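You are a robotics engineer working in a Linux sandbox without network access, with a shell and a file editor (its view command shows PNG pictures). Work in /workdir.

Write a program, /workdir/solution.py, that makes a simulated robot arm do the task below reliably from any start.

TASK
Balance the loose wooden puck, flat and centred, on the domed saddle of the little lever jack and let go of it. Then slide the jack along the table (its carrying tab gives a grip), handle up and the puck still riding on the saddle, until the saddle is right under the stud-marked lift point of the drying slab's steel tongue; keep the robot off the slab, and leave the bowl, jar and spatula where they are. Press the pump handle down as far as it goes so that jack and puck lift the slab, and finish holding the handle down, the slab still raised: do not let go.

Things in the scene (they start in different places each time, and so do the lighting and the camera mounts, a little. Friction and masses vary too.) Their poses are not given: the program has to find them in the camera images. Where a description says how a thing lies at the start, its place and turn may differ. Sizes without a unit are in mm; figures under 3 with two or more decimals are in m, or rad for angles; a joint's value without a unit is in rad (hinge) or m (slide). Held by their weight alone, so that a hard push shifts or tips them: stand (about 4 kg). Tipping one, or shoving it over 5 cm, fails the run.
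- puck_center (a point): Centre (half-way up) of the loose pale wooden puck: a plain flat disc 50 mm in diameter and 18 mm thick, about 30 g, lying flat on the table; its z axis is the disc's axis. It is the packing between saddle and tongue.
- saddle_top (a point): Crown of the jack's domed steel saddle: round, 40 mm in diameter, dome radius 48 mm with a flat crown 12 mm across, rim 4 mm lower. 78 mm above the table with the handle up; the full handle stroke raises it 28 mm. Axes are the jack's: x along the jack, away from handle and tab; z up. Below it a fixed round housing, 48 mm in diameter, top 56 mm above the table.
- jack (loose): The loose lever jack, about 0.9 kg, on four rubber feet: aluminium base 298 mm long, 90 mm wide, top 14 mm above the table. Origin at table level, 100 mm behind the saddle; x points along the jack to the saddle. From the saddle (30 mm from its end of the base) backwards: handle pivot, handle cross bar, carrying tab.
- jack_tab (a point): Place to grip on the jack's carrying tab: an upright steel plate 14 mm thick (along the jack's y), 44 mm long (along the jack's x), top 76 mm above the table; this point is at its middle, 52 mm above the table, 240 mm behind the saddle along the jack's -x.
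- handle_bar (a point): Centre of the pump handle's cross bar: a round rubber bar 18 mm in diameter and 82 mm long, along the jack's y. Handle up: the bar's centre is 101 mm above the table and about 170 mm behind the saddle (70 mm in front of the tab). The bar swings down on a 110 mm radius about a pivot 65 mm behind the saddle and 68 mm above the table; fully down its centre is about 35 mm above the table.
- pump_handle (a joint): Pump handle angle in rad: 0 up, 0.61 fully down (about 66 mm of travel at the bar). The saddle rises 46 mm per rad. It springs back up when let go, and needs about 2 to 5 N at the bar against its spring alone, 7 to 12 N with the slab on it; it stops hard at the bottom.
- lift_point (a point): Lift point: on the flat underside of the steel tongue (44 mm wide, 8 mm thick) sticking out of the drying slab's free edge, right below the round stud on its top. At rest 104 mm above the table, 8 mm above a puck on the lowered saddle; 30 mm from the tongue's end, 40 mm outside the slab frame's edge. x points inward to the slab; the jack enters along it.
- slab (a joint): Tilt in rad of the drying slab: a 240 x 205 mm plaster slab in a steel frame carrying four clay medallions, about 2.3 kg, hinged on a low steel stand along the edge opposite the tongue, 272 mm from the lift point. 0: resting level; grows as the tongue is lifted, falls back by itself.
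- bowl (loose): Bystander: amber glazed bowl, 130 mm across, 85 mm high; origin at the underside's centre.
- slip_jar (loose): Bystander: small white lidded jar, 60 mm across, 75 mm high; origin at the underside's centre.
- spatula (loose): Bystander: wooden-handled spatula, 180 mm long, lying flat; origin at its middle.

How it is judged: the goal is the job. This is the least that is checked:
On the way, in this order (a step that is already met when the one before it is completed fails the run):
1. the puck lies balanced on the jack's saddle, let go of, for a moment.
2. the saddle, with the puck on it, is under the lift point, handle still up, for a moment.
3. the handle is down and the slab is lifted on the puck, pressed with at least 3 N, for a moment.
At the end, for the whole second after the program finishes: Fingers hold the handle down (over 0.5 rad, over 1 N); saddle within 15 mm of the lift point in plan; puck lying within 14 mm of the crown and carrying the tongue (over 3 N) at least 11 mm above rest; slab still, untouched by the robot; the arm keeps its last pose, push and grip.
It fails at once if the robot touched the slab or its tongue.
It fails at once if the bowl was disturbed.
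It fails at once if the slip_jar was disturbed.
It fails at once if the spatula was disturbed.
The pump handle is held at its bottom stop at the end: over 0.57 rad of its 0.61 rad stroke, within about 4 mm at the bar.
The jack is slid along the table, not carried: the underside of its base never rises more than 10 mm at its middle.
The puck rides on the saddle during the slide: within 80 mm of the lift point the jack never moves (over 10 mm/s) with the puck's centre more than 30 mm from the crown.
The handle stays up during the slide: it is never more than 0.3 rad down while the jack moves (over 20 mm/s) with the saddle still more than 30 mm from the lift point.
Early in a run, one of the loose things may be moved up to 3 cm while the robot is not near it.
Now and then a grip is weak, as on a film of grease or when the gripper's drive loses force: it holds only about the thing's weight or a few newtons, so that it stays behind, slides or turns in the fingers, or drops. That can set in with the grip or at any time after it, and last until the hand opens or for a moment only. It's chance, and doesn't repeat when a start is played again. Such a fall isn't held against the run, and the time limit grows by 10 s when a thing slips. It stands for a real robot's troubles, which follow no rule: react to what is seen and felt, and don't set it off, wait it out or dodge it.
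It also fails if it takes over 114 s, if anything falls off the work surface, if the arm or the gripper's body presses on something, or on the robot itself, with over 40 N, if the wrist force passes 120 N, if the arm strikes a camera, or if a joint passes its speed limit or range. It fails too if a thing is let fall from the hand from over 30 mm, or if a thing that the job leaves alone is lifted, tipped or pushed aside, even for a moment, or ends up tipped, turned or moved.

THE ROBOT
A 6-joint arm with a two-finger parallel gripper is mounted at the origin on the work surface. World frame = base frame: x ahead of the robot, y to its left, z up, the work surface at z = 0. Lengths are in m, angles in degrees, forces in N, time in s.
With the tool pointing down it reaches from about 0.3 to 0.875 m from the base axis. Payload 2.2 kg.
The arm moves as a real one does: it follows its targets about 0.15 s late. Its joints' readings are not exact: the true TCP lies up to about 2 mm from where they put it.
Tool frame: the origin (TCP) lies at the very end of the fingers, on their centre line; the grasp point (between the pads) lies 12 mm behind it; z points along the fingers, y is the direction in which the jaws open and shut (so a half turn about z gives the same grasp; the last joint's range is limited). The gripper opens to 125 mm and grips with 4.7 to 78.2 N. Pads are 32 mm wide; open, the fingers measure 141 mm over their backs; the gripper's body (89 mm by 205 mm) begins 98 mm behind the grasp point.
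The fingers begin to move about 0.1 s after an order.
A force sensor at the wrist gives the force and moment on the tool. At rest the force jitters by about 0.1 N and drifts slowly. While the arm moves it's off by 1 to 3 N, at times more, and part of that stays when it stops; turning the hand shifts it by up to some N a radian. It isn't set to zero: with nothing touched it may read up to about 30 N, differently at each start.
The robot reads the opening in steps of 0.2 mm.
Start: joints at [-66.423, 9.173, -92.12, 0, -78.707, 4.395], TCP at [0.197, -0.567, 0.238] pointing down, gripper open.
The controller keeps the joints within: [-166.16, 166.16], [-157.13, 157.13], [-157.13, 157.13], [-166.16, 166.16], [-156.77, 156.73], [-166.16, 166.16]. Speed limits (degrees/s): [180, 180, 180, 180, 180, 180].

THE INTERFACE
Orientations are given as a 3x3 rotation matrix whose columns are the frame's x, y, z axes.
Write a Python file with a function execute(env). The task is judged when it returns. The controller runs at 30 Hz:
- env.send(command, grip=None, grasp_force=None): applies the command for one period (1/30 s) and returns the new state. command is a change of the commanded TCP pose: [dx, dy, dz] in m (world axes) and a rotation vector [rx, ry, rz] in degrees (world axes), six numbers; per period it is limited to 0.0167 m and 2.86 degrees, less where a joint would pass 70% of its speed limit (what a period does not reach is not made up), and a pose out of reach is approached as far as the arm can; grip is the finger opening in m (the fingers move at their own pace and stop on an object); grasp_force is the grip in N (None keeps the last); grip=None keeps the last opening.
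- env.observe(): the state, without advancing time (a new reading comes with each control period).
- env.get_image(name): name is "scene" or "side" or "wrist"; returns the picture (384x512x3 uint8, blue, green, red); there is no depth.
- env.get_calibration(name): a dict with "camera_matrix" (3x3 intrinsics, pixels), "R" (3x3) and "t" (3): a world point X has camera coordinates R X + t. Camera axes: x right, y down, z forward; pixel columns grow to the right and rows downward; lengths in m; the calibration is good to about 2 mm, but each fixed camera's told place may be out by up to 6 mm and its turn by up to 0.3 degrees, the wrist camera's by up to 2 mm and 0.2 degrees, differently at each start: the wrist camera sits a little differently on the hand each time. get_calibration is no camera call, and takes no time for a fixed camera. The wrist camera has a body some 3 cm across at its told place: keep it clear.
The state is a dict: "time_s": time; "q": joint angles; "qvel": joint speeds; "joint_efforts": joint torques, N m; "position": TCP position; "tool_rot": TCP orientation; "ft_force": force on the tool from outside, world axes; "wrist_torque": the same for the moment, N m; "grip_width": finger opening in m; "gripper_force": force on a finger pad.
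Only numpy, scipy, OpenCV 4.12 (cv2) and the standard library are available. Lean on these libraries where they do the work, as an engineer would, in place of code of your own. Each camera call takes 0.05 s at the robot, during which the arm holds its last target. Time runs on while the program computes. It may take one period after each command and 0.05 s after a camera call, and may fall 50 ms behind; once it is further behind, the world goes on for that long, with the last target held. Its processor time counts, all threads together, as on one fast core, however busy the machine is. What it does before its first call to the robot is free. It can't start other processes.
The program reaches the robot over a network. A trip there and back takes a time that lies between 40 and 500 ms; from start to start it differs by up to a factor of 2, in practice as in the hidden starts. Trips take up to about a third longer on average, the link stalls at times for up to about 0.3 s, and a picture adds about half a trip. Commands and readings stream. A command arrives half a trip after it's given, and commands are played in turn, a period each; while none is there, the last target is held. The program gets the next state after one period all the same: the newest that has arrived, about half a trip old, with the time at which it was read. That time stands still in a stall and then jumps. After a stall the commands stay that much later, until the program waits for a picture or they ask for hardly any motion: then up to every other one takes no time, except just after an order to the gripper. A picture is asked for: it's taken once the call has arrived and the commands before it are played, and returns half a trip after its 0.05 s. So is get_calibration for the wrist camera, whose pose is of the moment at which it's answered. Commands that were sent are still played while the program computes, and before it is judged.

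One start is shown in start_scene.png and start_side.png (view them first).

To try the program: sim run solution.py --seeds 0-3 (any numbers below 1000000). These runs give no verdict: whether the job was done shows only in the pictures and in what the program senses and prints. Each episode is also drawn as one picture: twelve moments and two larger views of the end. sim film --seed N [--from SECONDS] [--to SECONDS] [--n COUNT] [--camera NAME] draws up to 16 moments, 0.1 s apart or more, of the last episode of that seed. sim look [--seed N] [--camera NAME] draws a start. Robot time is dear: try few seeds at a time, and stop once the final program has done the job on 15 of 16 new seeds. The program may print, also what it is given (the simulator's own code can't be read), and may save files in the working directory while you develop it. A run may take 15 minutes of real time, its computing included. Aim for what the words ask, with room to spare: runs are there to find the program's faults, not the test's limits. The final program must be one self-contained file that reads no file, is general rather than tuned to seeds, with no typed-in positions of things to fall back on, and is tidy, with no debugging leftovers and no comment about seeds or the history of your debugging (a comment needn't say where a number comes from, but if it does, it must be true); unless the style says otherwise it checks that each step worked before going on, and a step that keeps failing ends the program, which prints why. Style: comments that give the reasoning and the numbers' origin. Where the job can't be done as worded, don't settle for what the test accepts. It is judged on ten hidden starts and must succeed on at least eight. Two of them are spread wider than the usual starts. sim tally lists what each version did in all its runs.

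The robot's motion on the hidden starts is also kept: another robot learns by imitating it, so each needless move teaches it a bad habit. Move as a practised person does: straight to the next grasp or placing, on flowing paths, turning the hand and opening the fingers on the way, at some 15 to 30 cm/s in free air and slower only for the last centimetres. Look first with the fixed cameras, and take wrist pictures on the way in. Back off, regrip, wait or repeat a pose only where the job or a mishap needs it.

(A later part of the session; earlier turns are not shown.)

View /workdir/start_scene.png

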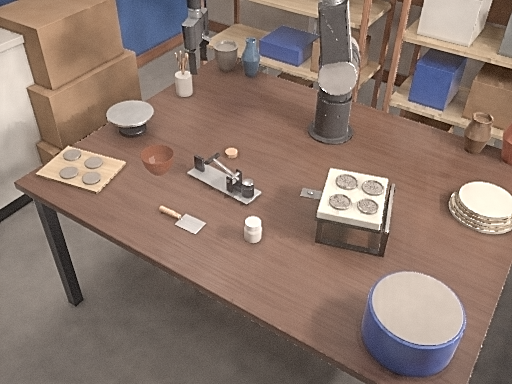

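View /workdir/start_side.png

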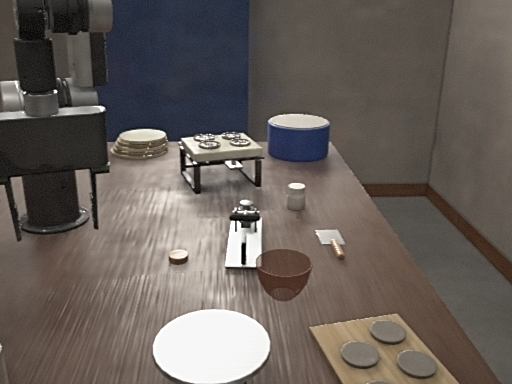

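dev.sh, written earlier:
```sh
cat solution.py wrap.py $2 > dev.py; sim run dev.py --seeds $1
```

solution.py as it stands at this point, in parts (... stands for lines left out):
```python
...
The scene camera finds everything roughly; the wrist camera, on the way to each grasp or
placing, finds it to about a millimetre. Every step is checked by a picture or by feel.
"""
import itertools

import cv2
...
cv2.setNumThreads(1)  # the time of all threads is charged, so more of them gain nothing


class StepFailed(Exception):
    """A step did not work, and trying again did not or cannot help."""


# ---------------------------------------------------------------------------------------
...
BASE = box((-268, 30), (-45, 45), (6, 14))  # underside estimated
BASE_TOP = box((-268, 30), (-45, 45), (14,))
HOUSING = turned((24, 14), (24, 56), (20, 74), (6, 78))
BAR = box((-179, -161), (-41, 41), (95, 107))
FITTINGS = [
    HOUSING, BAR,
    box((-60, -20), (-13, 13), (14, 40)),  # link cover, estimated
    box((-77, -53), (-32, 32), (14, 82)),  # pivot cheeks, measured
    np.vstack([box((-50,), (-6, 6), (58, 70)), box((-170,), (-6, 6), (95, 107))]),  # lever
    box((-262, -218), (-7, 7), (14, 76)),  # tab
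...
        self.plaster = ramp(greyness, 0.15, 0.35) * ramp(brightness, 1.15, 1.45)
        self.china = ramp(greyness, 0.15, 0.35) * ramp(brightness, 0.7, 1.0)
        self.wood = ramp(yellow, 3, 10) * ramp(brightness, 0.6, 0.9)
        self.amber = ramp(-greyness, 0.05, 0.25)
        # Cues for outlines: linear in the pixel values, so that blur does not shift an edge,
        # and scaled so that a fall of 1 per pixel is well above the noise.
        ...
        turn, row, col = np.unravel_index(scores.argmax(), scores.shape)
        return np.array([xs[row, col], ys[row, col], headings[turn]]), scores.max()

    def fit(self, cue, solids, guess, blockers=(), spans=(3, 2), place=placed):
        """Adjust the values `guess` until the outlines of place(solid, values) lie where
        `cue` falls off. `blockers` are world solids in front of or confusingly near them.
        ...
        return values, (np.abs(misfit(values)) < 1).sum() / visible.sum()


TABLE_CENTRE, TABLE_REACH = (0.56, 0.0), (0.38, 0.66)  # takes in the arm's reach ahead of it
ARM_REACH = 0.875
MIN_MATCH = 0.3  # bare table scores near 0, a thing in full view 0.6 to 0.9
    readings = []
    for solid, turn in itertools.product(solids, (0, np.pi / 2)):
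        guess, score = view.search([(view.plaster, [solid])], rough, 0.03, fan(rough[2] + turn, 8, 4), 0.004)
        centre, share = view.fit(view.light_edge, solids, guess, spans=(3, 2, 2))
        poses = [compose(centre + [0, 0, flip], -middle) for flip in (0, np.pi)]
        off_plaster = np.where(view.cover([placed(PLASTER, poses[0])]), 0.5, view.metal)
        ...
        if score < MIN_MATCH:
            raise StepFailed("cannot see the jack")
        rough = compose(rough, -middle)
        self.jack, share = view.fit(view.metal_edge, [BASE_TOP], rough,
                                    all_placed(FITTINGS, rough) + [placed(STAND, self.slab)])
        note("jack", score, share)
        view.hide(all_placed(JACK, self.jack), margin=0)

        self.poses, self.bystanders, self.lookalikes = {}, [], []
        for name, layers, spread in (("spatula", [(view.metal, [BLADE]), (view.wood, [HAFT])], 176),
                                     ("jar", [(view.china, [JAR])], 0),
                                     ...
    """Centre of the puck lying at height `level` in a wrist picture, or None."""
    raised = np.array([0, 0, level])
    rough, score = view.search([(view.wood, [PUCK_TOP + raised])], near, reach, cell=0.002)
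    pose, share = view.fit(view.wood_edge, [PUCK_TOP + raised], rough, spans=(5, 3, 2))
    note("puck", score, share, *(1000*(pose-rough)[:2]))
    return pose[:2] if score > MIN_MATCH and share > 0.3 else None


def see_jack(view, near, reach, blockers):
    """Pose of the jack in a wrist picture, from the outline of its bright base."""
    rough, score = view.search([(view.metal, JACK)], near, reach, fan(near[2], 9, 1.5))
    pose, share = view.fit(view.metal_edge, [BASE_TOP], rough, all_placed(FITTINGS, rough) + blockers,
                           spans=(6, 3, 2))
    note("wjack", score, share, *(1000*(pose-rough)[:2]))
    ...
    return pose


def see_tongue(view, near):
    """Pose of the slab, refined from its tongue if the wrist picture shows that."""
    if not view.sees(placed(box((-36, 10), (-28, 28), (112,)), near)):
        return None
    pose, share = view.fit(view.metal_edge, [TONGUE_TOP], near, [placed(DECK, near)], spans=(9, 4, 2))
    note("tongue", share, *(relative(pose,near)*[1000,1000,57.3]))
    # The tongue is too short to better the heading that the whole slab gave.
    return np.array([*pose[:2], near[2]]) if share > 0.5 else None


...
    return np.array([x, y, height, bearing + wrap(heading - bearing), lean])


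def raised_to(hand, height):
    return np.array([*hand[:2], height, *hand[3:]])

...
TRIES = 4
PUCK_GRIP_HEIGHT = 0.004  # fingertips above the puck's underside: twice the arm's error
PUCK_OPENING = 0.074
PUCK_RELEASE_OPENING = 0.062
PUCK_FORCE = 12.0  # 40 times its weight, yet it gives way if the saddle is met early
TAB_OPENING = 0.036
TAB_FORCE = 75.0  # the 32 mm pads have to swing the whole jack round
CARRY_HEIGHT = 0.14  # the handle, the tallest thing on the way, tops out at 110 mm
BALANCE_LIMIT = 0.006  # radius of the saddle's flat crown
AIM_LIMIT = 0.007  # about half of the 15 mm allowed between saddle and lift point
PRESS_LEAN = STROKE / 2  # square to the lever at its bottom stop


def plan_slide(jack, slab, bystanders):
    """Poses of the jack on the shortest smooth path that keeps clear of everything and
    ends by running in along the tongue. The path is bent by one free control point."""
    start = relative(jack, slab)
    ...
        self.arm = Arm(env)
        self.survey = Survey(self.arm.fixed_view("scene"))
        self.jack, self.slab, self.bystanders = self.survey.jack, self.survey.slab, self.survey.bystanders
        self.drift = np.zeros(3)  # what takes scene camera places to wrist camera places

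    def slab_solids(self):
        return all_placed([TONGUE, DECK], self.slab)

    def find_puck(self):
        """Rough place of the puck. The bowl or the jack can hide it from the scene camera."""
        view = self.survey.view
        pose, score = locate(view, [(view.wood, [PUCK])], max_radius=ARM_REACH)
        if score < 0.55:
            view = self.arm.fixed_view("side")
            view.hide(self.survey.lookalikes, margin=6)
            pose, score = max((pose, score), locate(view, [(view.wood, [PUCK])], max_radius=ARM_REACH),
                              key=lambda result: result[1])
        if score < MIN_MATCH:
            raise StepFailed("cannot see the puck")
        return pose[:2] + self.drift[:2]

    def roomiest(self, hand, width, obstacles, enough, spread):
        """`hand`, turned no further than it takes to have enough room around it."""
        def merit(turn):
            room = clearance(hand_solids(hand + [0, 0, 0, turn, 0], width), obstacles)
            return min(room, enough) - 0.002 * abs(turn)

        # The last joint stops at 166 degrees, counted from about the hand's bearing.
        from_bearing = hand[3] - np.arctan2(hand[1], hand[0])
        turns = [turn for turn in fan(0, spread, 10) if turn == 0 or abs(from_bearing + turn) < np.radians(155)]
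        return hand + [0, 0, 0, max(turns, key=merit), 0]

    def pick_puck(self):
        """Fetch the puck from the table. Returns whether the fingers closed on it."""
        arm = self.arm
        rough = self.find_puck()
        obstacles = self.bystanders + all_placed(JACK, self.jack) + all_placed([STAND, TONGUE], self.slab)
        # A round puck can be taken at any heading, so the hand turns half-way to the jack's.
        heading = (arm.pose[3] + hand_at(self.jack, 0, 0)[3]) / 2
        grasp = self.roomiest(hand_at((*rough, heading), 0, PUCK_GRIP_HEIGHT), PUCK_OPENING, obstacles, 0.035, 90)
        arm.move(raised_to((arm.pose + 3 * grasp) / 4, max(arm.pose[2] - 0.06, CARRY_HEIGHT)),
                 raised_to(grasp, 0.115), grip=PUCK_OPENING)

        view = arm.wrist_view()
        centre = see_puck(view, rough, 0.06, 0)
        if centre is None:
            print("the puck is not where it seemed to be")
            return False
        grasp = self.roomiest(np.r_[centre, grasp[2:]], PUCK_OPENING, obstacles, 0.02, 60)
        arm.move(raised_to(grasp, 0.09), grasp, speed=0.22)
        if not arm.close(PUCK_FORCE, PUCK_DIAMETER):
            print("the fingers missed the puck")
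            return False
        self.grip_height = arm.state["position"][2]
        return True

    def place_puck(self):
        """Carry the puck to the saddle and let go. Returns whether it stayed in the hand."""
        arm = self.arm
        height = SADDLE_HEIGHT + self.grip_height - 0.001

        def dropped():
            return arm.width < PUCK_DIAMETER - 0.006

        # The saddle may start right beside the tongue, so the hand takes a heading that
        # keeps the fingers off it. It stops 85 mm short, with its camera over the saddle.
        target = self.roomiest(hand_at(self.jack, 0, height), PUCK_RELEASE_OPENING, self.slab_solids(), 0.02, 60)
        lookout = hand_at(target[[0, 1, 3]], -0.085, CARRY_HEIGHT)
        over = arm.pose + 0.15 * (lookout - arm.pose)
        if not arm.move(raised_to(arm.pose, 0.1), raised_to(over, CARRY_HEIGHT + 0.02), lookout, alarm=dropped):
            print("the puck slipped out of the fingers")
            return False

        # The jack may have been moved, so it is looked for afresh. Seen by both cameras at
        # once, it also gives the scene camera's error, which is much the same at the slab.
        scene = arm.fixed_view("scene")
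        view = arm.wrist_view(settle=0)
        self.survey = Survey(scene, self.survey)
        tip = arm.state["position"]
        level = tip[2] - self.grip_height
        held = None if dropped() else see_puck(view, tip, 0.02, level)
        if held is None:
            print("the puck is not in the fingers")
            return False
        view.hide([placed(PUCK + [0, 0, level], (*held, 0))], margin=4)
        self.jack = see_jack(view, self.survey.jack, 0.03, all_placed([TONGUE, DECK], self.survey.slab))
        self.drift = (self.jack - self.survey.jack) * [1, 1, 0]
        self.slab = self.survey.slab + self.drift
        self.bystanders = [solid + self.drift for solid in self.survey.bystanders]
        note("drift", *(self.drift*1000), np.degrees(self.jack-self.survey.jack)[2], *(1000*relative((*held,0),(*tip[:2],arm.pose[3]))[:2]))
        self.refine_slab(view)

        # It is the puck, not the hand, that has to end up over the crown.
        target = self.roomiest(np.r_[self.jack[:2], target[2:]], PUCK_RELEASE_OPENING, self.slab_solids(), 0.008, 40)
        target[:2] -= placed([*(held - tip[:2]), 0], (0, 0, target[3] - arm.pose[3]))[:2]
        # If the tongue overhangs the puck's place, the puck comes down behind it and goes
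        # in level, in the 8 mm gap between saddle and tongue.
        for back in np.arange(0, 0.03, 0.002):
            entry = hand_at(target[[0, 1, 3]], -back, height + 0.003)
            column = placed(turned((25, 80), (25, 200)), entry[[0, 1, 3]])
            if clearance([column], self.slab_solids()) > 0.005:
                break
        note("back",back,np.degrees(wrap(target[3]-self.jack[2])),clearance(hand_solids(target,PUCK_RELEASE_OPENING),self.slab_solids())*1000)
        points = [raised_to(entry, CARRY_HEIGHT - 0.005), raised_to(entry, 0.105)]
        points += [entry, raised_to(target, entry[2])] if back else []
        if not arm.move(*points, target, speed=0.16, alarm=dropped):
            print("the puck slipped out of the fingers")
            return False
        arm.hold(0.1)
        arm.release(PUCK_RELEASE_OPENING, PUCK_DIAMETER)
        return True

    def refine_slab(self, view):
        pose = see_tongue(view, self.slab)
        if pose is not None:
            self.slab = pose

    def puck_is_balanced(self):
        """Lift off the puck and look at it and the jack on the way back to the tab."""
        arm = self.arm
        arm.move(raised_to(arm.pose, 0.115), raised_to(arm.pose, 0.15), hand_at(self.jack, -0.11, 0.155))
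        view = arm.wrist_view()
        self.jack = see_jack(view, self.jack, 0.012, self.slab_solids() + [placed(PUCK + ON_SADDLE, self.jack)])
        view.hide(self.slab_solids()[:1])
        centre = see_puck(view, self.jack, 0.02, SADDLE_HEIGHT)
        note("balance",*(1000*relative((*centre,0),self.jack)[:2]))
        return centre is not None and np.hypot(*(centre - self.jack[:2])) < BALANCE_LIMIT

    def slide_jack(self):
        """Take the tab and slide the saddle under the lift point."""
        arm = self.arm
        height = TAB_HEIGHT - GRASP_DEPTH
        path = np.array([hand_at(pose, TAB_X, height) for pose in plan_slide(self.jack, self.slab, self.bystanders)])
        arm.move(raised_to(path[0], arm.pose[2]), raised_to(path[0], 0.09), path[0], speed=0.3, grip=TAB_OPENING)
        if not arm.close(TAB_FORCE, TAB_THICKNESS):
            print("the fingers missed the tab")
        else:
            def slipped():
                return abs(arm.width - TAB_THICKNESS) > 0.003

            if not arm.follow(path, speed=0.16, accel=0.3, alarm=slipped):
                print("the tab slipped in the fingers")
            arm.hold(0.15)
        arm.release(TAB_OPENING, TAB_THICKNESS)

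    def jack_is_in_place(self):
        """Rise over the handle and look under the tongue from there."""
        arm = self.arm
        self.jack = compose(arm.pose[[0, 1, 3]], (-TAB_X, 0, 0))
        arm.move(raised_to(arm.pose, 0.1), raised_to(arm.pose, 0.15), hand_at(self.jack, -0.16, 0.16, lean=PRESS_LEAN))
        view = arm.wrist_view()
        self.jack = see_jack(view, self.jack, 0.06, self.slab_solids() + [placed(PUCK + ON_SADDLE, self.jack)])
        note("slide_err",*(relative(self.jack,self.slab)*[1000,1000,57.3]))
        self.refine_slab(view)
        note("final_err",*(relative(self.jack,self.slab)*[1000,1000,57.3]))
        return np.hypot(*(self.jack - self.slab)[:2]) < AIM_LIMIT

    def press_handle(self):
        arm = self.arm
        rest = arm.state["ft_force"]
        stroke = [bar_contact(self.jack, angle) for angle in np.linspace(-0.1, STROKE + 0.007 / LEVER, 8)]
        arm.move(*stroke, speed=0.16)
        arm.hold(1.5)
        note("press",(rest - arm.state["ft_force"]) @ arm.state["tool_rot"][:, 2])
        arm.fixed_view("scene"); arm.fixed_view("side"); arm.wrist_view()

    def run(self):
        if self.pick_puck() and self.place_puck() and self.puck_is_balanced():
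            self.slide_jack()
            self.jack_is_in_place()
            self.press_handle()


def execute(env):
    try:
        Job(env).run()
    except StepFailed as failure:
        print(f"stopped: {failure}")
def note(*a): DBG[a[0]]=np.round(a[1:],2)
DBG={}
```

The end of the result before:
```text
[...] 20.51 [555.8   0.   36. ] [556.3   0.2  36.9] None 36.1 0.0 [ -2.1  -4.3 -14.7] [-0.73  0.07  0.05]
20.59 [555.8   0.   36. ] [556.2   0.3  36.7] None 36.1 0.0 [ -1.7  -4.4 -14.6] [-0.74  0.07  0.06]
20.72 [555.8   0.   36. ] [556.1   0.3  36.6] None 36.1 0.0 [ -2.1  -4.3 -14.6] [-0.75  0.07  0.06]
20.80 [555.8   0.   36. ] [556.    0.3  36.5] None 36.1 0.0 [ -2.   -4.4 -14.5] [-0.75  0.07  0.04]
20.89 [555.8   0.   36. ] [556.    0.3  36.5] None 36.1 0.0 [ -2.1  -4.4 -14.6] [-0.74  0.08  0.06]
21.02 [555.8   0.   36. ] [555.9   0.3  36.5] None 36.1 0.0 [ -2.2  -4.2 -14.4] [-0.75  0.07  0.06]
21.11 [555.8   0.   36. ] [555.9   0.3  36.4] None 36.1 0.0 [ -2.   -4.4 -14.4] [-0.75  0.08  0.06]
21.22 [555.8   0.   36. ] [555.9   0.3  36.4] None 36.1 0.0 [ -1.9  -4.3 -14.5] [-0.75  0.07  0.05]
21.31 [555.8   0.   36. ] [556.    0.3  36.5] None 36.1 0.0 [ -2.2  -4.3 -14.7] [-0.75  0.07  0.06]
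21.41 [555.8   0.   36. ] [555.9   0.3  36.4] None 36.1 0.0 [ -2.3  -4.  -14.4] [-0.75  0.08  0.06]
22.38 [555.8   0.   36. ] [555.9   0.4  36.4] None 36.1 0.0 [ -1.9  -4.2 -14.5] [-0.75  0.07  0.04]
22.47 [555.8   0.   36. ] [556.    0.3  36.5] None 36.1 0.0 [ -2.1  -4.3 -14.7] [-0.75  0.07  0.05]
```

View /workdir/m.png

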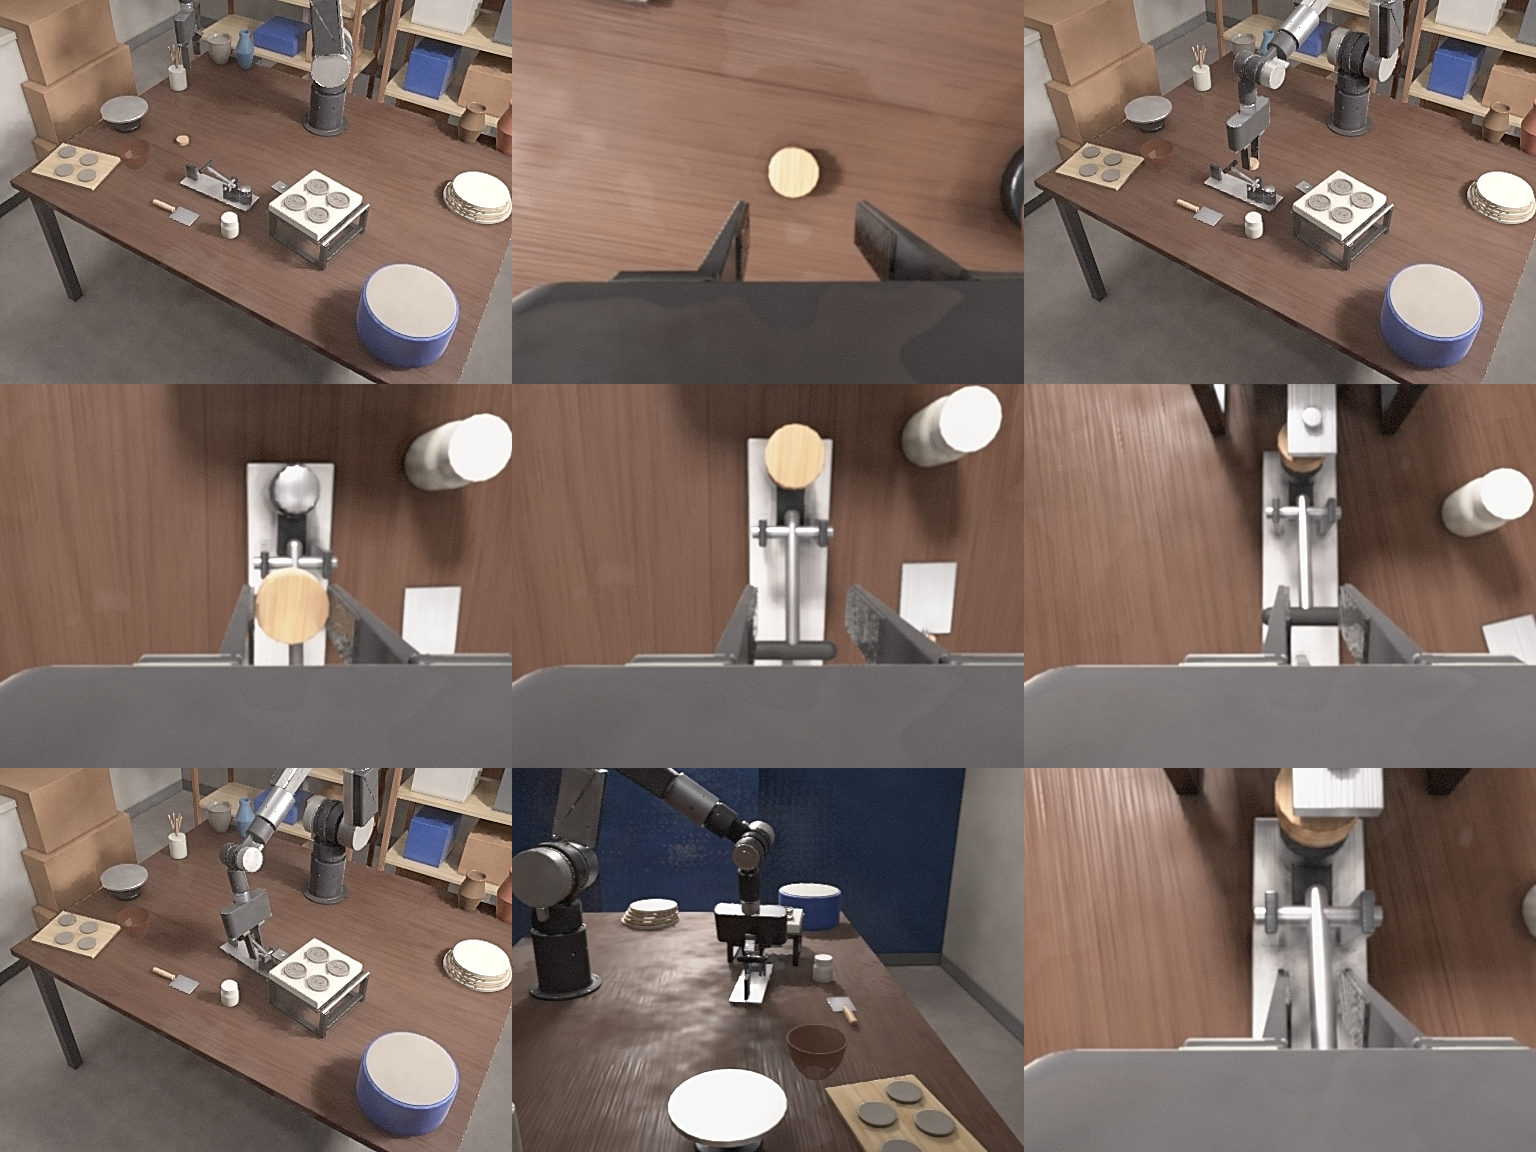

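```bash
cd /workdir; python3 - <<'E'
s=open('solution.py').read()
a=s.index("    def fit(self"); b=s.index("TABLE_CENTRE, TABLE_REACH =")
s=s[:a]+'''    def trace(self, cue, corners_at, values, unusable, span):
        """Find the edges within `span` pixels of the outline of the solid corners_at(values).

        Returns a function that gives the outline's distances from those edges for other
        values, and the number of outline samples that could be seen.
        """
        # One sample per 1.5 pixels of outline, each a fixed blend of two corners a and b.
        pixels = self.project(corners_at(values))
        a = cv2.convexHull(pixels.astype(np.float32), returnPoints=False).ravel()
        b = np.roll(a, -1)
        lengths = np.linalg.norm(pixels[b] - pixels[a], axis=1)
        along = np.interp(np.arange(0.5, lengths.sum(), 1.5), np.r_[0, lengths.cumsum()], np.arange(len(a) + 1))
        side = along.astype(int)
        a, b, blend = a[side], b[side], (along - side)[:, None]
        normals = (pixels[b] - pixels[a])[:, ::-1] * [1, -1] / lengths[side, None]
        points = pixels[a] * (1 - blend) + pixels[b] * blend

        size = np.array(unusable.shape[::-1])
        cols, rows = np.clip(points, 0, size - 1).astype(int).T
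        visible = (unusable[rows, cols] == 0) & np.all((points > 3) & (points < size - 4), axis=1)
        # The edge is where the cue falls most over one pixel, going outwards.
        offsets = np.arange(-span - 0.5, span + 0.6, 0.25)
        probes = (points[:, None] + offsets[:, None] * normals[:, None]).astype(np.float32)
        profile = cv2.remap(cue, probes, None, cv2.INTER_CUBIC, borderMode=cv2.BORDER_REPLICATE)
        fall = profile[:, :-4] - profile[:, 4:]
        peak = fall.argmax(axis=1)
        found = visible & (fall.max(axis=1) > 1) & (peak > 0) & (peak < fall.shape[1] - 1)
        edges = points + offsets[peak + 2, None] * normals

        def misfit(trial):
            moved = self.project(corners_at(trial))
            return ((moved[a] * (1 - blend) + moved[b] * blend - edges) * normals).sum(axis=1)[found]

        return misfit, visible.sum()

    def fit(self, outlines, guess, spans=(3, 2), place=placed):
        """Adjust the values `guess` until each place(solid, values) lies on picture edges.

        An outline is a cue, a solid and the world solids that hide it. There is one round
        per span. Returns the values and the share of the visible outline that ends up
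        within a pixel of an edge.
        """
        values = np.array(guess, float)
        masks = [self.hidden | self.cover(blockers) for _, _, blockers in outlines]
        for span in spans:
            misfits, counts = zip(*(self.trace(cue, functools.partial(place, solid), values, mask, span)
                                    for (cue, solid, _), mask in zip(outlines, masks)))
            # The weak pull to the last values holds whatever the visible edges leave free.
            last = values
            values = least_squares(
                lambda trial: np.concatenate([misfit(trial) for misfit in misfits] + [20 * (trial - last)]),
                last, loss="cauchy", f_scale=span / 4, x_scale=0.01, max_nfev=8).x
        hits = sum((np.abs(misfit(values)) < 1).sum() for misfit in misfits)
        return values, hits / max(sum(counts), 20)


'''+s[b:]
s=s.replace("import itertools","import functools\nimport itertools")
s=s.replace("view.fit(view.light_edge, solids, guess, spans=(3, 2, 2))","view.fit([(view.light_edge, part, []) for part in solids], guess, (3, 2, 2))")
s=s.replace('''view.fit(view.metal_edge, [BASE_TOP], rough,
                                    all_placed(FITTINGS, rough) + [placed(STAND, self.slab)])''','''view.fit([(view.metal_edge, BASE_TOP, all_placed(FITTINGS, rough) + [placed(STAND, self.slab)])], rough)''')
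s=s.replace("view.fit(view.wood_edge, [PUCK_TOP + raised], rough, spans=(5, 3, 2))","view.fit([(view.wood_edge, PUCK_TOP + raised, [])], rough, (5, 3, 2))")
s=s.replace("view.fit(view.metal_edge, [TONGUE_TOP], near, [placed(DECK, near)], spans=(9, 4, 2))","view.fit([(view.metal_edge, TONGUE_TOP, [placed(DECK, near)])], near, (9, 4, 2))")
s=s.replace('''        self.amber =''','''        self.black = self.metal * ramp(-brightness, -1.3, -0.9)
        self.amber =''')
s=s.replace('''BAR = box((-179, -161), (-41, 41), (95, 107))
''','''BALL = turned(*[(9 * np.cos(a), 9 * np.sin(a)) for a in fan(0, 90, 22.5)])[::2]
BAR = np.vstack([BALL + [-0.170, y, 0.101] for y in (-0.032, 0.032)])
LINK_COVER = box((-60, -20), (-13, 13), (14, 40))  # estimated
''').replace('''    HOUSING, BAR,
    box((-60, -20), (-13, 13), (14, 40)),  # link cover, estimated
''','''    HOUSING, BAR, LINK_COVER,
''')
a=s.index("def see_jack"); b=s.index("def see_tongue")
s=s[:a]+'''def see_jack(view, near, reach):
    """Pose of the jack in a wrist picture.

    The long edges of the bright base give side and heading. Its ends are often hidden, and
    then the dark bar and housing tell how far along it is.
    """
    layers = [(view.metal, [BASE]), (view.black, [BAR]), (view.black, [LINK_COVER, HOUSING])]
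    rough, score = view.search(layers, near, reach, fan(near[2], 12, 1.5))
    pose, share = view.fit([(view.metal_edge, BASE_TOP, all_placed(FITTINGS, rough)),
                            (-view.light_edge, BAR, []),
                            (-view.light_edge, HOUSING, [placed(LINK_COVER, rough)])], rough, (6, 3, 2))
    note("wjack", score, share, *(1000*(pose-rough)[:2]))
    if share < 0.4:
        raise StepFailed("lost sight of the jack")
    return pose


def see_puck_riding(view, jack):
    """Whether there is wood where the tongue leaves a puck on the saddle in sight."""
    showing = view.cover([placed(PUCK + ON_SADDLE, jack)], margin=0) > view.hidden
    note("riding", showing.sum(), view.wood[showing].mean())
    return showing.any() and view.wood[showing].mean() > 0.3


def see_slab_rise(view, slab):
    """How far the lift point is above its rest, from the slab's tilt in a scene picture."""
    def tilted(solid, tilt):
        return placed(Rotation.from_rotvec([0, tilt[0], 0]).apply(solid - HINGE) + HINGE, slab)

    outlines = [(view.light_edge, solid, []) for solid in (PLASTER_TOP, PLASTER)]
    tilt, _ = max((view.fit(outlines, [guess], place=tilted) for guess in (0, 0.04, 0.08)),
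                  key=lambda result: result[1])
    return tilt[0] * HINGE[0]


'''+s[b:]

s=s.replace('''        self.drift = np.zeros(3)  # what takes scene camera places to wrist camera places
''','''        self.drift = np.zeros(3)  # what takes scene camera places to wrist camera places
        self.off_centre = None  # where the puck was seen, if it lies askew on the saddle
        self.grasp = None  # hand pose at which the puck was last taken
        self.grip_height = PUCK_GRIP_HEIGHT
''')
a=s.index("    def find_puck"); b=s.index("    def roomiest")
s=s[:a]+'''    def find_puck(self):
        """Rough place of the puck, and the height of what it lies on."""
        if self.off_centre is not None:
            return self.off_centre, SADDLE_HEIGHT

        def search(view, margin):
            view.hidden = view.cover(self.survey.lookalikes, margin)
            return locate(view, [(view.wood, [PUCK])], max_radius=ARM_REACH)

        pose, score = search(self.survey.view, 3)
        if score < 0.55:  # the bowl or the jack can hide it from the scene camera
            pose, score = max((pose, score), search(self.arm.fixed_view("side"), 8), key=lambda result: result[1])
        note("findpuck",score)
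        if score < MIN_MATCH:
            raise StepFailed("cannot see the puck")
        pose = pose + self.drift
        fell_on_jack = clearance([placed(BASE, self.jack)], [np.array([[*pose[:2], 0.01]])]) < 0
        return pose[:2], BASE_TOP[0, 2] if fell_on_jack else 0.0

'''+s[b:]
s=s.replace("self.poses, self.bystanders, self.lookalikes = {}, [], []","""self.poses, self.bystanders = {}, []
        self.lookalikes = [placed(PLASTER, self.slab)]  # yellowish things that are not the puck""")
a=s.index("    def pick_puck"); b=s.index("def execute")
s=s[:a]+'''    def pick_puck(self):
        """Fetch the puck."""
        arm = self.arm
        rough, level = self.find_puck()
        self.off_centre = None
        obstacles = self.bystanders + all_placed(JACK, self.jack) + all_placed([STAND, TONGUE], self.slab)
        # A round puck can be taken at any heading, so the hand turns half-way to the jack's.
        heading = (arm.pose[3] + hand_at(self.jack, 0, 0)[3]) / 2
        grasp = hand_at((*rough, heading), 0, level + PUCK_GRIP_HEIGHT)
        grasp = self.roomiest(grasp, PUCK_OPENING, obstacles, 0.035, 90)
        lookout = raised_to(grasp, max(LOOK_HEIGHT, level + 0.06))
        arm.move(raised_to((arm.pose + 3 * grasp) / 4, CARRY_HEIGHT + 0.03), lookout, grip=PUCK_OPENING)

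        # 60 mm takes in the fixed cameras' error and a puck that was moved meanwhile.
        centre = see_puck(arm.wrist_view(), rough, 0.06, level)
        if centre is None:
            raise Mishap("the puck is not lying flat where it seemed to be")
        grasp = self.roomiest(np.r_[centre, grasp[2:]], PUCK_OPENING, obstacles, 0.02, 60)
        if clearance(hand_solids(grasp, PUCK_OPENING), self.bystanders + self.slab_solids()) < 0.002:
            raise StepFailed("the fingers cannot get at the puck without touching something else")
        arm.move(raised_to(grasp, lookout[2] - 0.02), grasp, speed=0.22)
        if not arm.close(PUCK_FORCE, PUCK_DIAMETER):
            raise Mishap("the fingers missed the puck")
        self.grasp, self.grip_height = grasp, arm.state["position"][2] - level

    def puck_is_lost(self):
        return self.arm.width < PUCK_DIAMETER - 0.006

    def carry_puck(self):
        """Bring the puck to just short of the saddle. Returns its offset from the fingertips."""
        arm = self.arm
        # The saddle may start right beside the tongue, so the hand takes a heading that will
        # keep the fingers off it. It stops 85 mm short, with its camera over the saddle.
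        target = self.roomiest(hand_at(self.jack, 0, SADDLE_HEIGHT), RELEASE_OPENING, self.slab_solids(), 0.02, 60)
        lookout = hand_at(plan_pose(target), -0.085, CARRY_HEIGHT)
        crest = raised_to(arm.pose + 0.15 * (lookout - arm.pose), CARRY_HEIGHT + 0.02)
        if not arm.move(raised_to(arm.pose, 0.1), crest, lookout, alarm=self.puck_is_lost):
            raise Mishap("the puck slipped out of the fingers")

        scene = arm.fixed_view("scene")
        view = arm.wrist_view(settle=0)  # the arm came to rest during the scene picture
        tip = arm.state["position"]
        level = tip[2] - self.grip_height
        held = None if self.puck_is_lost() else see_puck(view, tip, 0.02, level)
        if held is None:
            raise Mishap("the puck is not lying level in the fingers")

        # Things may have been moved, so they are looked for afresh. Seen by both cameras at
        # once, the jack also gives the scene camera's error, which is much the same nearby.
        self.survey = Survey(scene, self.survey)
        view.hide([placed(PUCK + [0, 0, level], (*held, 0))], margin=4)
        unmasked = view.hidden.copy()
        view.hide(all_placed([TONGUE, DECK], self.survey.slab), margin=10)
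        self.jack = see_jack(view, self.survey.jack, 0.03)
        self.drift = (self.jack - self.survey.jack) * [1, 1, 0]
        self.bystanders = [solid + self.drift for solid in self.survey.bystanders]
        view.hidden = unmasked
        self.slab = see_tongue(view, self.survey.slab + self.drift)
        note("drift", *(self.drift*1000), np.degrees(self.jack-self.survey.jack)[2], *(1000*relative((*held,0),(*tip[:2],arm.pose[3]))[:2]))
        return relative((*held, 0), (*tip[:2], arm.pose[3]))

    def set_puck_down(self, offset):
        """Lower the puck onto the saddle and let go."""
        arm = self.arm
        # After a descent the arm rests about 1 mm above its target, so it aims that much low.
        height = SADDLE_HEIGHT + self.grip_height - 0.001
        target = np.r_[self.jack[:2], height, arm.pose[3:]]
        target = self.roomiest(target, RELEASE_OPENING, self.slab_solids(), 0.008, 40)
        # It is the puck, not the hand, that has to end up over the crown.
        target[:2] = compose(plan_pose(target), -offset)[:2]
        note("room",np.degrees(wrap(target[3]-self.jack[2])),clearance(hand_solids(target,RELEASE_OPENING),self.slab_solids())*1000)
        if clearance(hand_solids(target, RELEASE_OPENING), self.slab_solids()) < 0.003:
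            raise StepFailed("the saddle is too far under the slab for the fingers to reach it")
        # If the tongue overhangs the puck's place, the puck comes down behind it and goes
        # in level, using 3 of the 8 mm that it has between saddle and tongue.
        shaft = turned((25, 80), (25, 200))
        for back in np.arange(0, 0.03, 0.002):
            entry = hand_at(plan_pose(target), -back, height + 0.003)
            if clearance([placed(shaft, plan_pose(entry))], self.slab_solids()) > 0.005:
                break
        note("back",back)
        points = [raised_to(entry, CARRY_HEIGHT - 0.005), raised_to(entry, 0.105)]
        if back > 0:
            points += [raised_to(entry, height + 0.006), entry, raised_to(target, entry[2])]
        # A puck that drops this late may still have landed well; the next look will tell.
        arm.move(*points, target, speed=0.16, alarm=self.puck_is_lost)
        arm.hold(0.1)
        arm.release(RELEASE_OPENING, PUCK_DIAMETER)

    def check_balance(self):
        """Lift off the puck, and look at it and the jack on the way back to the tab."""
        arm = self.arm
        arm.move(raised_to(arm.pose, 0.115), raised_to(arm.pose, 0.15), hand_at(self.jack, -0.11, 0.155))
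        view = arm.wrist_view()
        view.hide(self.slab_solids(), margin=3)
        centre = see_puck(view, self.jack, 0.025, SADDLE_HEIGHT)
        if centre is None:
            raise Mishap("the puck is not on the saddle")
        view.hide([placed(PUCK + ON_SADDLE, (*centre, 0))])
        self.jack = see_jack(view, self.jack, 0.012)
        note("balance",*(1000*relative((*centre,0),self.jack)[:2]))
        if np.hypot(*(centre - self.jack[:2])) > BALANCE_LIMIT:
            self.off_centre = centre
            raise Mishap("the puck lies off the saddle's crown")

    def load_puck(self):
        self.pick_puck()
        self.set_puck_down(self.carry_puck())
        self.check_balance()

    def prepare_to_reload(self):
        """Empty the hand without dropping anything, and look over the table again."""
        arm = self.arm
        if abs(arm.width - PUCK_DIAMETER) < 0.004 and arm.pose[2] > LOOK_HEIGHT:
            arm.move(raised_to(self.grasp, CARRY_HEIGHT + 0.02), raised_to(self.grasp, 0.1), self.grasp)
            arm.hold(0.15)
        if arm.pose[2] < LOOK_HEIGHT:
            arm.release(PUCK_OPENING, PUCK_DIAMETER)
            arm.move(raised_to(arm.pose, CARRY_HEIGHT))
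        if self.off_centre is None:
            arm.hold(0.5, PUCK_OPENING)  # a fallen puck has to come to rest
            self.survey = Survey(arm.fixed_view("scene"), self.survey)
            self.jack = self.survey.jack + self.drift

    def slide_jack(self):
        """Take the tab, slide the saddle under the lift point, and let go."""
        arm = self.arm
        height = TAB_HEIGHT - GRASP_DEPTH
        path = np.array([hand_at(pose, TAB_X, height) for pose in plan_slide(self.jack, self.slab, self.bystanders)])
        arm.move(raised_to(path[0], arm.pose[2]), raised_to(path[0], 0.09), path[0], speed=0.3, grip=TAB_OPENING)

        def slipped():  # a tab that twists pries the fingers open; one that slides out lets them shut
            return abs(arm.width - TAB_THICKNESS) > 0.002

        # At 0.3 m/s^2 the puck leans on its crown by a mere 0.3 mm.
        if not arm.close(TAB_FORCE, TAB_THICKNESS):
            print("the fingers missed the tab")
        elif not arm.follow(path, speed=0.16, accel=0.3, alarm=slipped):
            print("the tab slipped in the fingers")
        arm.hold(0.15)
        arm.release(TAB_OPENING, TAB_THICKNESS + 0.008)
        self.jack = compose(plan_pose(arm.pose), (-TAB_X, 0, 0))

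    def look_over_handle(self):
        """Rise to above the handle, leaning the camera towards the tongue, and find jack and
        tongue in one picture. Returns whether the puck is still on the saddle."""
        arm = self.arm
        lookout = hand_at(self.jack, -0.165, 0.165, lean=PRESS_LEAN)
        arm.move(raised_to(arm.pose, 0.1), raised_to(arm.pose, 0.155), lookout)
        view = arm.wrist_view()
        note("slide_plan",*(relative(self.jack,self.slab)*[1000,1000,57.3])); before=self.slab
        self.slab = see_tongue(view, self.slab)
        view.hide(self.slab_solids(), margin=1)
        # In a weak grip the jack can fall behind by the 45 mm between fingers and bar.
        self.jack = see_jack(view, compose(self.jack, (-0.025, 0, 0)), 0.05)
        note("slide_err",*(relative(self.jack,before)*[1000,1000,57.3]))
        note("FINAL",*(relative(self.jack,self.slab)*[1000,1000,57.3]))
        return see_puck_riding(view, self.jack)

    def deliver_jack(self):
        self.slide_jack()
        riding = self.look_over_handle()
        miss = np.hypot(*(self.jack - self.slab)[:2])
        if not riding:
            if miss < 0.08:
                raise StepFailed("the puck fell off at the tongue, where the jack may not move without it")
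            self.prepare_to_reload()
            attempt("balance the puck again", self.load_puck, self.prepare_to_reload)
            raise Mishap("the puck had fallen off on the way")
        if miss > AIM_LIMIT:
            raise Mishap(f"the saddle is {1000 * miss:.0f} mm from the lift point")

    def press_handle(self):
        """Push the handle onto its stop with both fingertips, which needs no grip."""
        arm = self.arm
        unloaded = arm.state["ft_force"]
        along = tool_rotation(arm.pose).apply([0, 0, 1])
        bottom = bar_contact(self.jack, STROKE)

        def settled_push():
            """The push once the arm is seen to have caught up with its commands."""
            until = arm.state["time_s"] + 0.5
            while arm.state["time_s"] < until or np.abs(arm.state["qvel"]).max() > 0.5:
                arm.hold(PERIOD)
                if arm.state["time_s"] > until + 1.5:
                    break
            return (unloaded - arm.state["ft_force"]) @ along

        # The arm is a spring, so aiming past the stop sets the push without a force loop,
        # which the link's delay would make slow.
        angles = np.linspace(-0.1, STROKE + PRESS_FORCE / ARM_STIFFNESS / LEVER, 8)
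        arm.move(*(bar_contact(self.jack, angle) for angle in angles), speed=0.16)
        push = settled_push()
        note("push0",push)
        if 5 < push < LEAST_PRESS_FORCE:
            arm.move(arm.pose + np.r_[along * (PRESS_FORCE - push) / ARM_STIFFNESS, 0, 0], speed=0.03)
            push = settled_push()
        short = (bottom[:3] - arm.state["position"]) @ along
        note("push",push,short*1000)
        if push < LEAST_PRESS_FORCE or short > 0.003:
            raise Mishap(f"the handle is not on its stop ({push:.0f} N, {1000 * short:.0f} mm to go)")

        # The full stroke lifts by 28 - 8 = 20 mm; the job asks for 11.
        rise = see_slab_rise(arm.fixed_view("scene"), self.survey.slab)
        if rise < 0.011:
            raise StepFailed(f"the handle is down, but the slab seems to have risen only {1000 * rise:.0f} mm")
        print(f"holding the handle down with {push:.0f} N, slab raised by {1000 * rise:.0f} mm")

    def prepare_to_press_again(self):
        if not self.look_over_handle():
            raise StepFailed("the puck is no longer on the saddle")
        if np.hypot(*(self.jack - self.slab)[:2]) > AIM_LIMIT:
            attempt("slide the jack back under the lift point", self.deliver_jack)


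def attempt(goal, step, recover=None):
    """Do a step, and after a mishap do it again, up to TRIES times in all."""
    for tries_left in reversed(range(TRIES)):
        try:
            return step()
        except Mishap as mishap:
            print(f"{goal}: {mishap}")
        if recover and tries_left:
            recover()
    raise StepFailed(f"could not {goal} in {TRIES} tries")


def execute(env):
    try:
        job = Job(env)
        attempt("balance the puck on the saddle", job.load_puck, job.prepare_to_reload)
        attempt("slide the jack under the lift point", job.deliver_jack)
        attempt("press the handle down", job.press_handle, job.prepare_to_press_again)
    except StepFailed as failure:
        print(f"stopped: {failure}")
def note(*a): DBG[a[0]]=np.round(a[1:],2)
DBG={}
'''
s=s.replace('''class StepFailed(Exception):
    """A step did not work, and trying again did not or cannot help."""
''','''class Mishap(Exception):
    """A step did not work, and is worth another try."""


class StepFailed(Exception):
    """A step did not work, and trying again did not or cannot help."""
''')
s=s.replace("PUCK_RELEASE_OPENING = ","RELEASE_OPENING = ")
s=s.replace('''BALANCE_LIMIT =''','''LOOK_HEIGHT = 0.12
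BALANCE_LIMIT =''')
s=s.replace('''PRESS_LEAN = STROKE / 2  # square to the lever at its bottom stop
''','''PRESS_LEAN = STROKE / 2  # square to the lever at its bottom stop
PRESS_FORCE = 24.0  # twice the most that slab and spring need
LEAST_PRESS_FORCE = 17.0  # those 12 N, the sensor's 3 N of error and a margin: surely on the stop
ARM_STIFFNESS = 3300.0  # N/m, measured against the handle's stop
''')
s=s.replace('''def raised_to(''','''def plan_pose(hand):
    return hand[[0, 1, 3]]


def raised_to(''')
s=s.replace('''(112,)), near)):
        return None''','''(112,)), near)):
        return near''').replace("if share > 0.5 else None","if share > 0.5 else near")
open('solution.py','w').write(s)
E
bash dev.sh 0-2
```

```text
seed 0: ran (22.32 s, 0.31 s of it while the program computed)
  peaks (forces smoothed over 0.04 s; joint_speed as a share of its limit): {'wrist_N': 28.8, 'joint_speed': 0.3}
  printed:
      pic scene 0.5583
      # slab [0.82 2.1  0.9 ]
      # jack [0.8 1. ]
      # spatula [0.64]
      # jar [0.92]
      # bowl [0.65]
      # findpuck [0.66]
      pic wrist 3.2917
      # puck [ 0.94  0.8  -0.84 -1.54]
      pic scene 7.8333
      pic wrist 8.2333
      # puck [ 0.65  0.45  2.02 -1.15]
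      # jack [0.79 1.  ]
      # spatula [0.64]
      # jar [0.92]
      # bowl [0.6]
      # wjack [ 0.23  0.85  0.32 -0.86]
      # drift [12.32 -3.86  0.    0.18  0.83 -2.03]
      # room [-0.2  74.57]
      # back [0.]
      pic wrist 11.9583
      # puck [ 0.95  0.91 -0.89  0.86]
      # wjack [ 0.4   0.91 -0.03  1.42]
      # balance [0.45 0.85]
      pic wrist 18.3417
      # slide_plan [0. 0. 0.]
      # tongue [ 1.    5.62 -5.62  0.61]
      # wjack [0.38 0.83 2.91 0.9 ]
      # slide_err [ 0.56 -1.16  0.27]
      # FINAL [-5.06  4.46  0.27]
      # riding [519.     0.52]
      # push0 [27.78]
      # push [27.78 -2.46]
      pic scene 20.8917
    holding the handle down with 28 N, slab raised by 23 mm
    tag 2891532
seed 1: ran (27.05 s, 0.35 s of it while the program computed)
  peaks (forces smoothed over 0.04 s; joint_speed as a share of its limit): {'wrist_N': 26.98, 'joint_speed': 0.3}
  printed:
      pic scene 0.525
      # slab [0.87 2.41 1.18]
      # jack [0.83 1.  ]
      # spatula [0.8]
      # jar [0.87]
      # bowl [0.82]
      # findpuck [0.8]
      pic wrist 3.3583
      # puck [0.92 0.75 0.5  0.02]
      pic scene 8.1333
      pic wrist 8.5333
      # puck [ 0.63  0.46  0.3  -1.21]
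      # jack [0.82 1.  ]
      # spatula [0.8]
      # jar [0.87]
      # bowl [0.86]
      # wjack [0.19 0.87 0.48 1.78]
      # drift [-8.52 -4.22 -0.   -0.13 -1.25 -0.05]
      # room [6.00e-02 8.08e+01]
      # back [0.]
      pic wrist 12.2333
      # puck [ 0.93  0.8   0.03 -0.57]
      # wjack [0.39 0.96 0.28 2.16]
      # balance [0.31 0.2 ]
      pic wrist 18.7
      # slide_plan [-0.  0.  0.]
      # tongue [ 0.92  5.11 -7.24  0.41]
      # wjack [0.38 0.75 3.35 2.34]
      # slide_err [-0.98  0.24  0.34]
      # FINAL [-6.09  7.48  0.34]
      # riding [706.     0.86]
    slide the jack under the lift point: the saddle is 10 mm from the lift point
      pic wrist 23.0917
      # slide_plan [0. 0. 0.]
      # tongue [0.95 0.12 0.1  0.46]
      # wjack [0.39 0.8  2.5  1.83]
      # slide_err [-3.54  4.78  0.76]
      # FINAL [-3.66  4.67  0.76]
      # riding [445.     0.77]
      # push0 [26.1]
      # push [26.1 -2.2]
      pic scene 25.6417
    holding the handle down with 26 N, slab raised by 21 mm
    tag 2817980
seed 2: ran (22.12 s, 0.24 s of it while the program computed)
  peaks (forces smoothed over 0.04 s; joint_speed as a share of its limit): {'wrist_N': 27.94, 'joint_speed': 0.29}
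  printed:
      pic scene 0.5083
      # slab [0.88 2.29 0.81]
      # jack [0.79 1.  ]
      # spatula [0.75]
      # jar [0.81]
      # bowl [0.84]
      # findpuck [0.8]
      pic wrist 3.2333
      # puck [ 0.93  0.8   0.15 -1.24]
      pic scene 7.8167
      pic wrist 8.2083
      # puck [ 0.65  0.45  1.22 -1.14]
      # jack [0.73 0.95]
      # spatula [0.73]
      # jar [0.78]
      # bowl [0.83]
      # wjack [ 0.27  0.87 -0.01 -0.12]
      # drift [-1.000e-02 -1.512e+01 -0.000e+00 -1.000e-02  1.040e+00 -1.070e+00]
      # room [3.000e-02 7.061e+01]
      # back [0.]
      pic wrist 12.0667
      # puck [0.97 0.81 0.08 0.07]
      # wjack [ 0.4   0.94 -0.27 -0.99]
      # balance [-0.87 -0.5 ]
      pic wrist 18.225
      # slide_plan [0. 0. 0.]
      # tongue [ 0.9   4.52 -4.28 -0.  ]
      # wjack [ 0.38  0.93 -1.82  0.08]
      # slide_err [ 2.06 -1.62 -0.  ]
      # FINAL [-2.46  2.66 -0.  ]
      # riding [365.     0.69]
      # push0 [27.02]
      # push [27.02 -1.78]
      pic scene 20.7
    holding the handle down with 27 N, slab raised by 21 mm
    tag 3075824
seed 0 drawn, picture: /workdir/pics/film_31_0.png
seed 1 drawn, picture: /workdir/pics/film_31_1.png
seed 2 drawn, picture: /workdir/pics/film_31_2.png
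3 run
```

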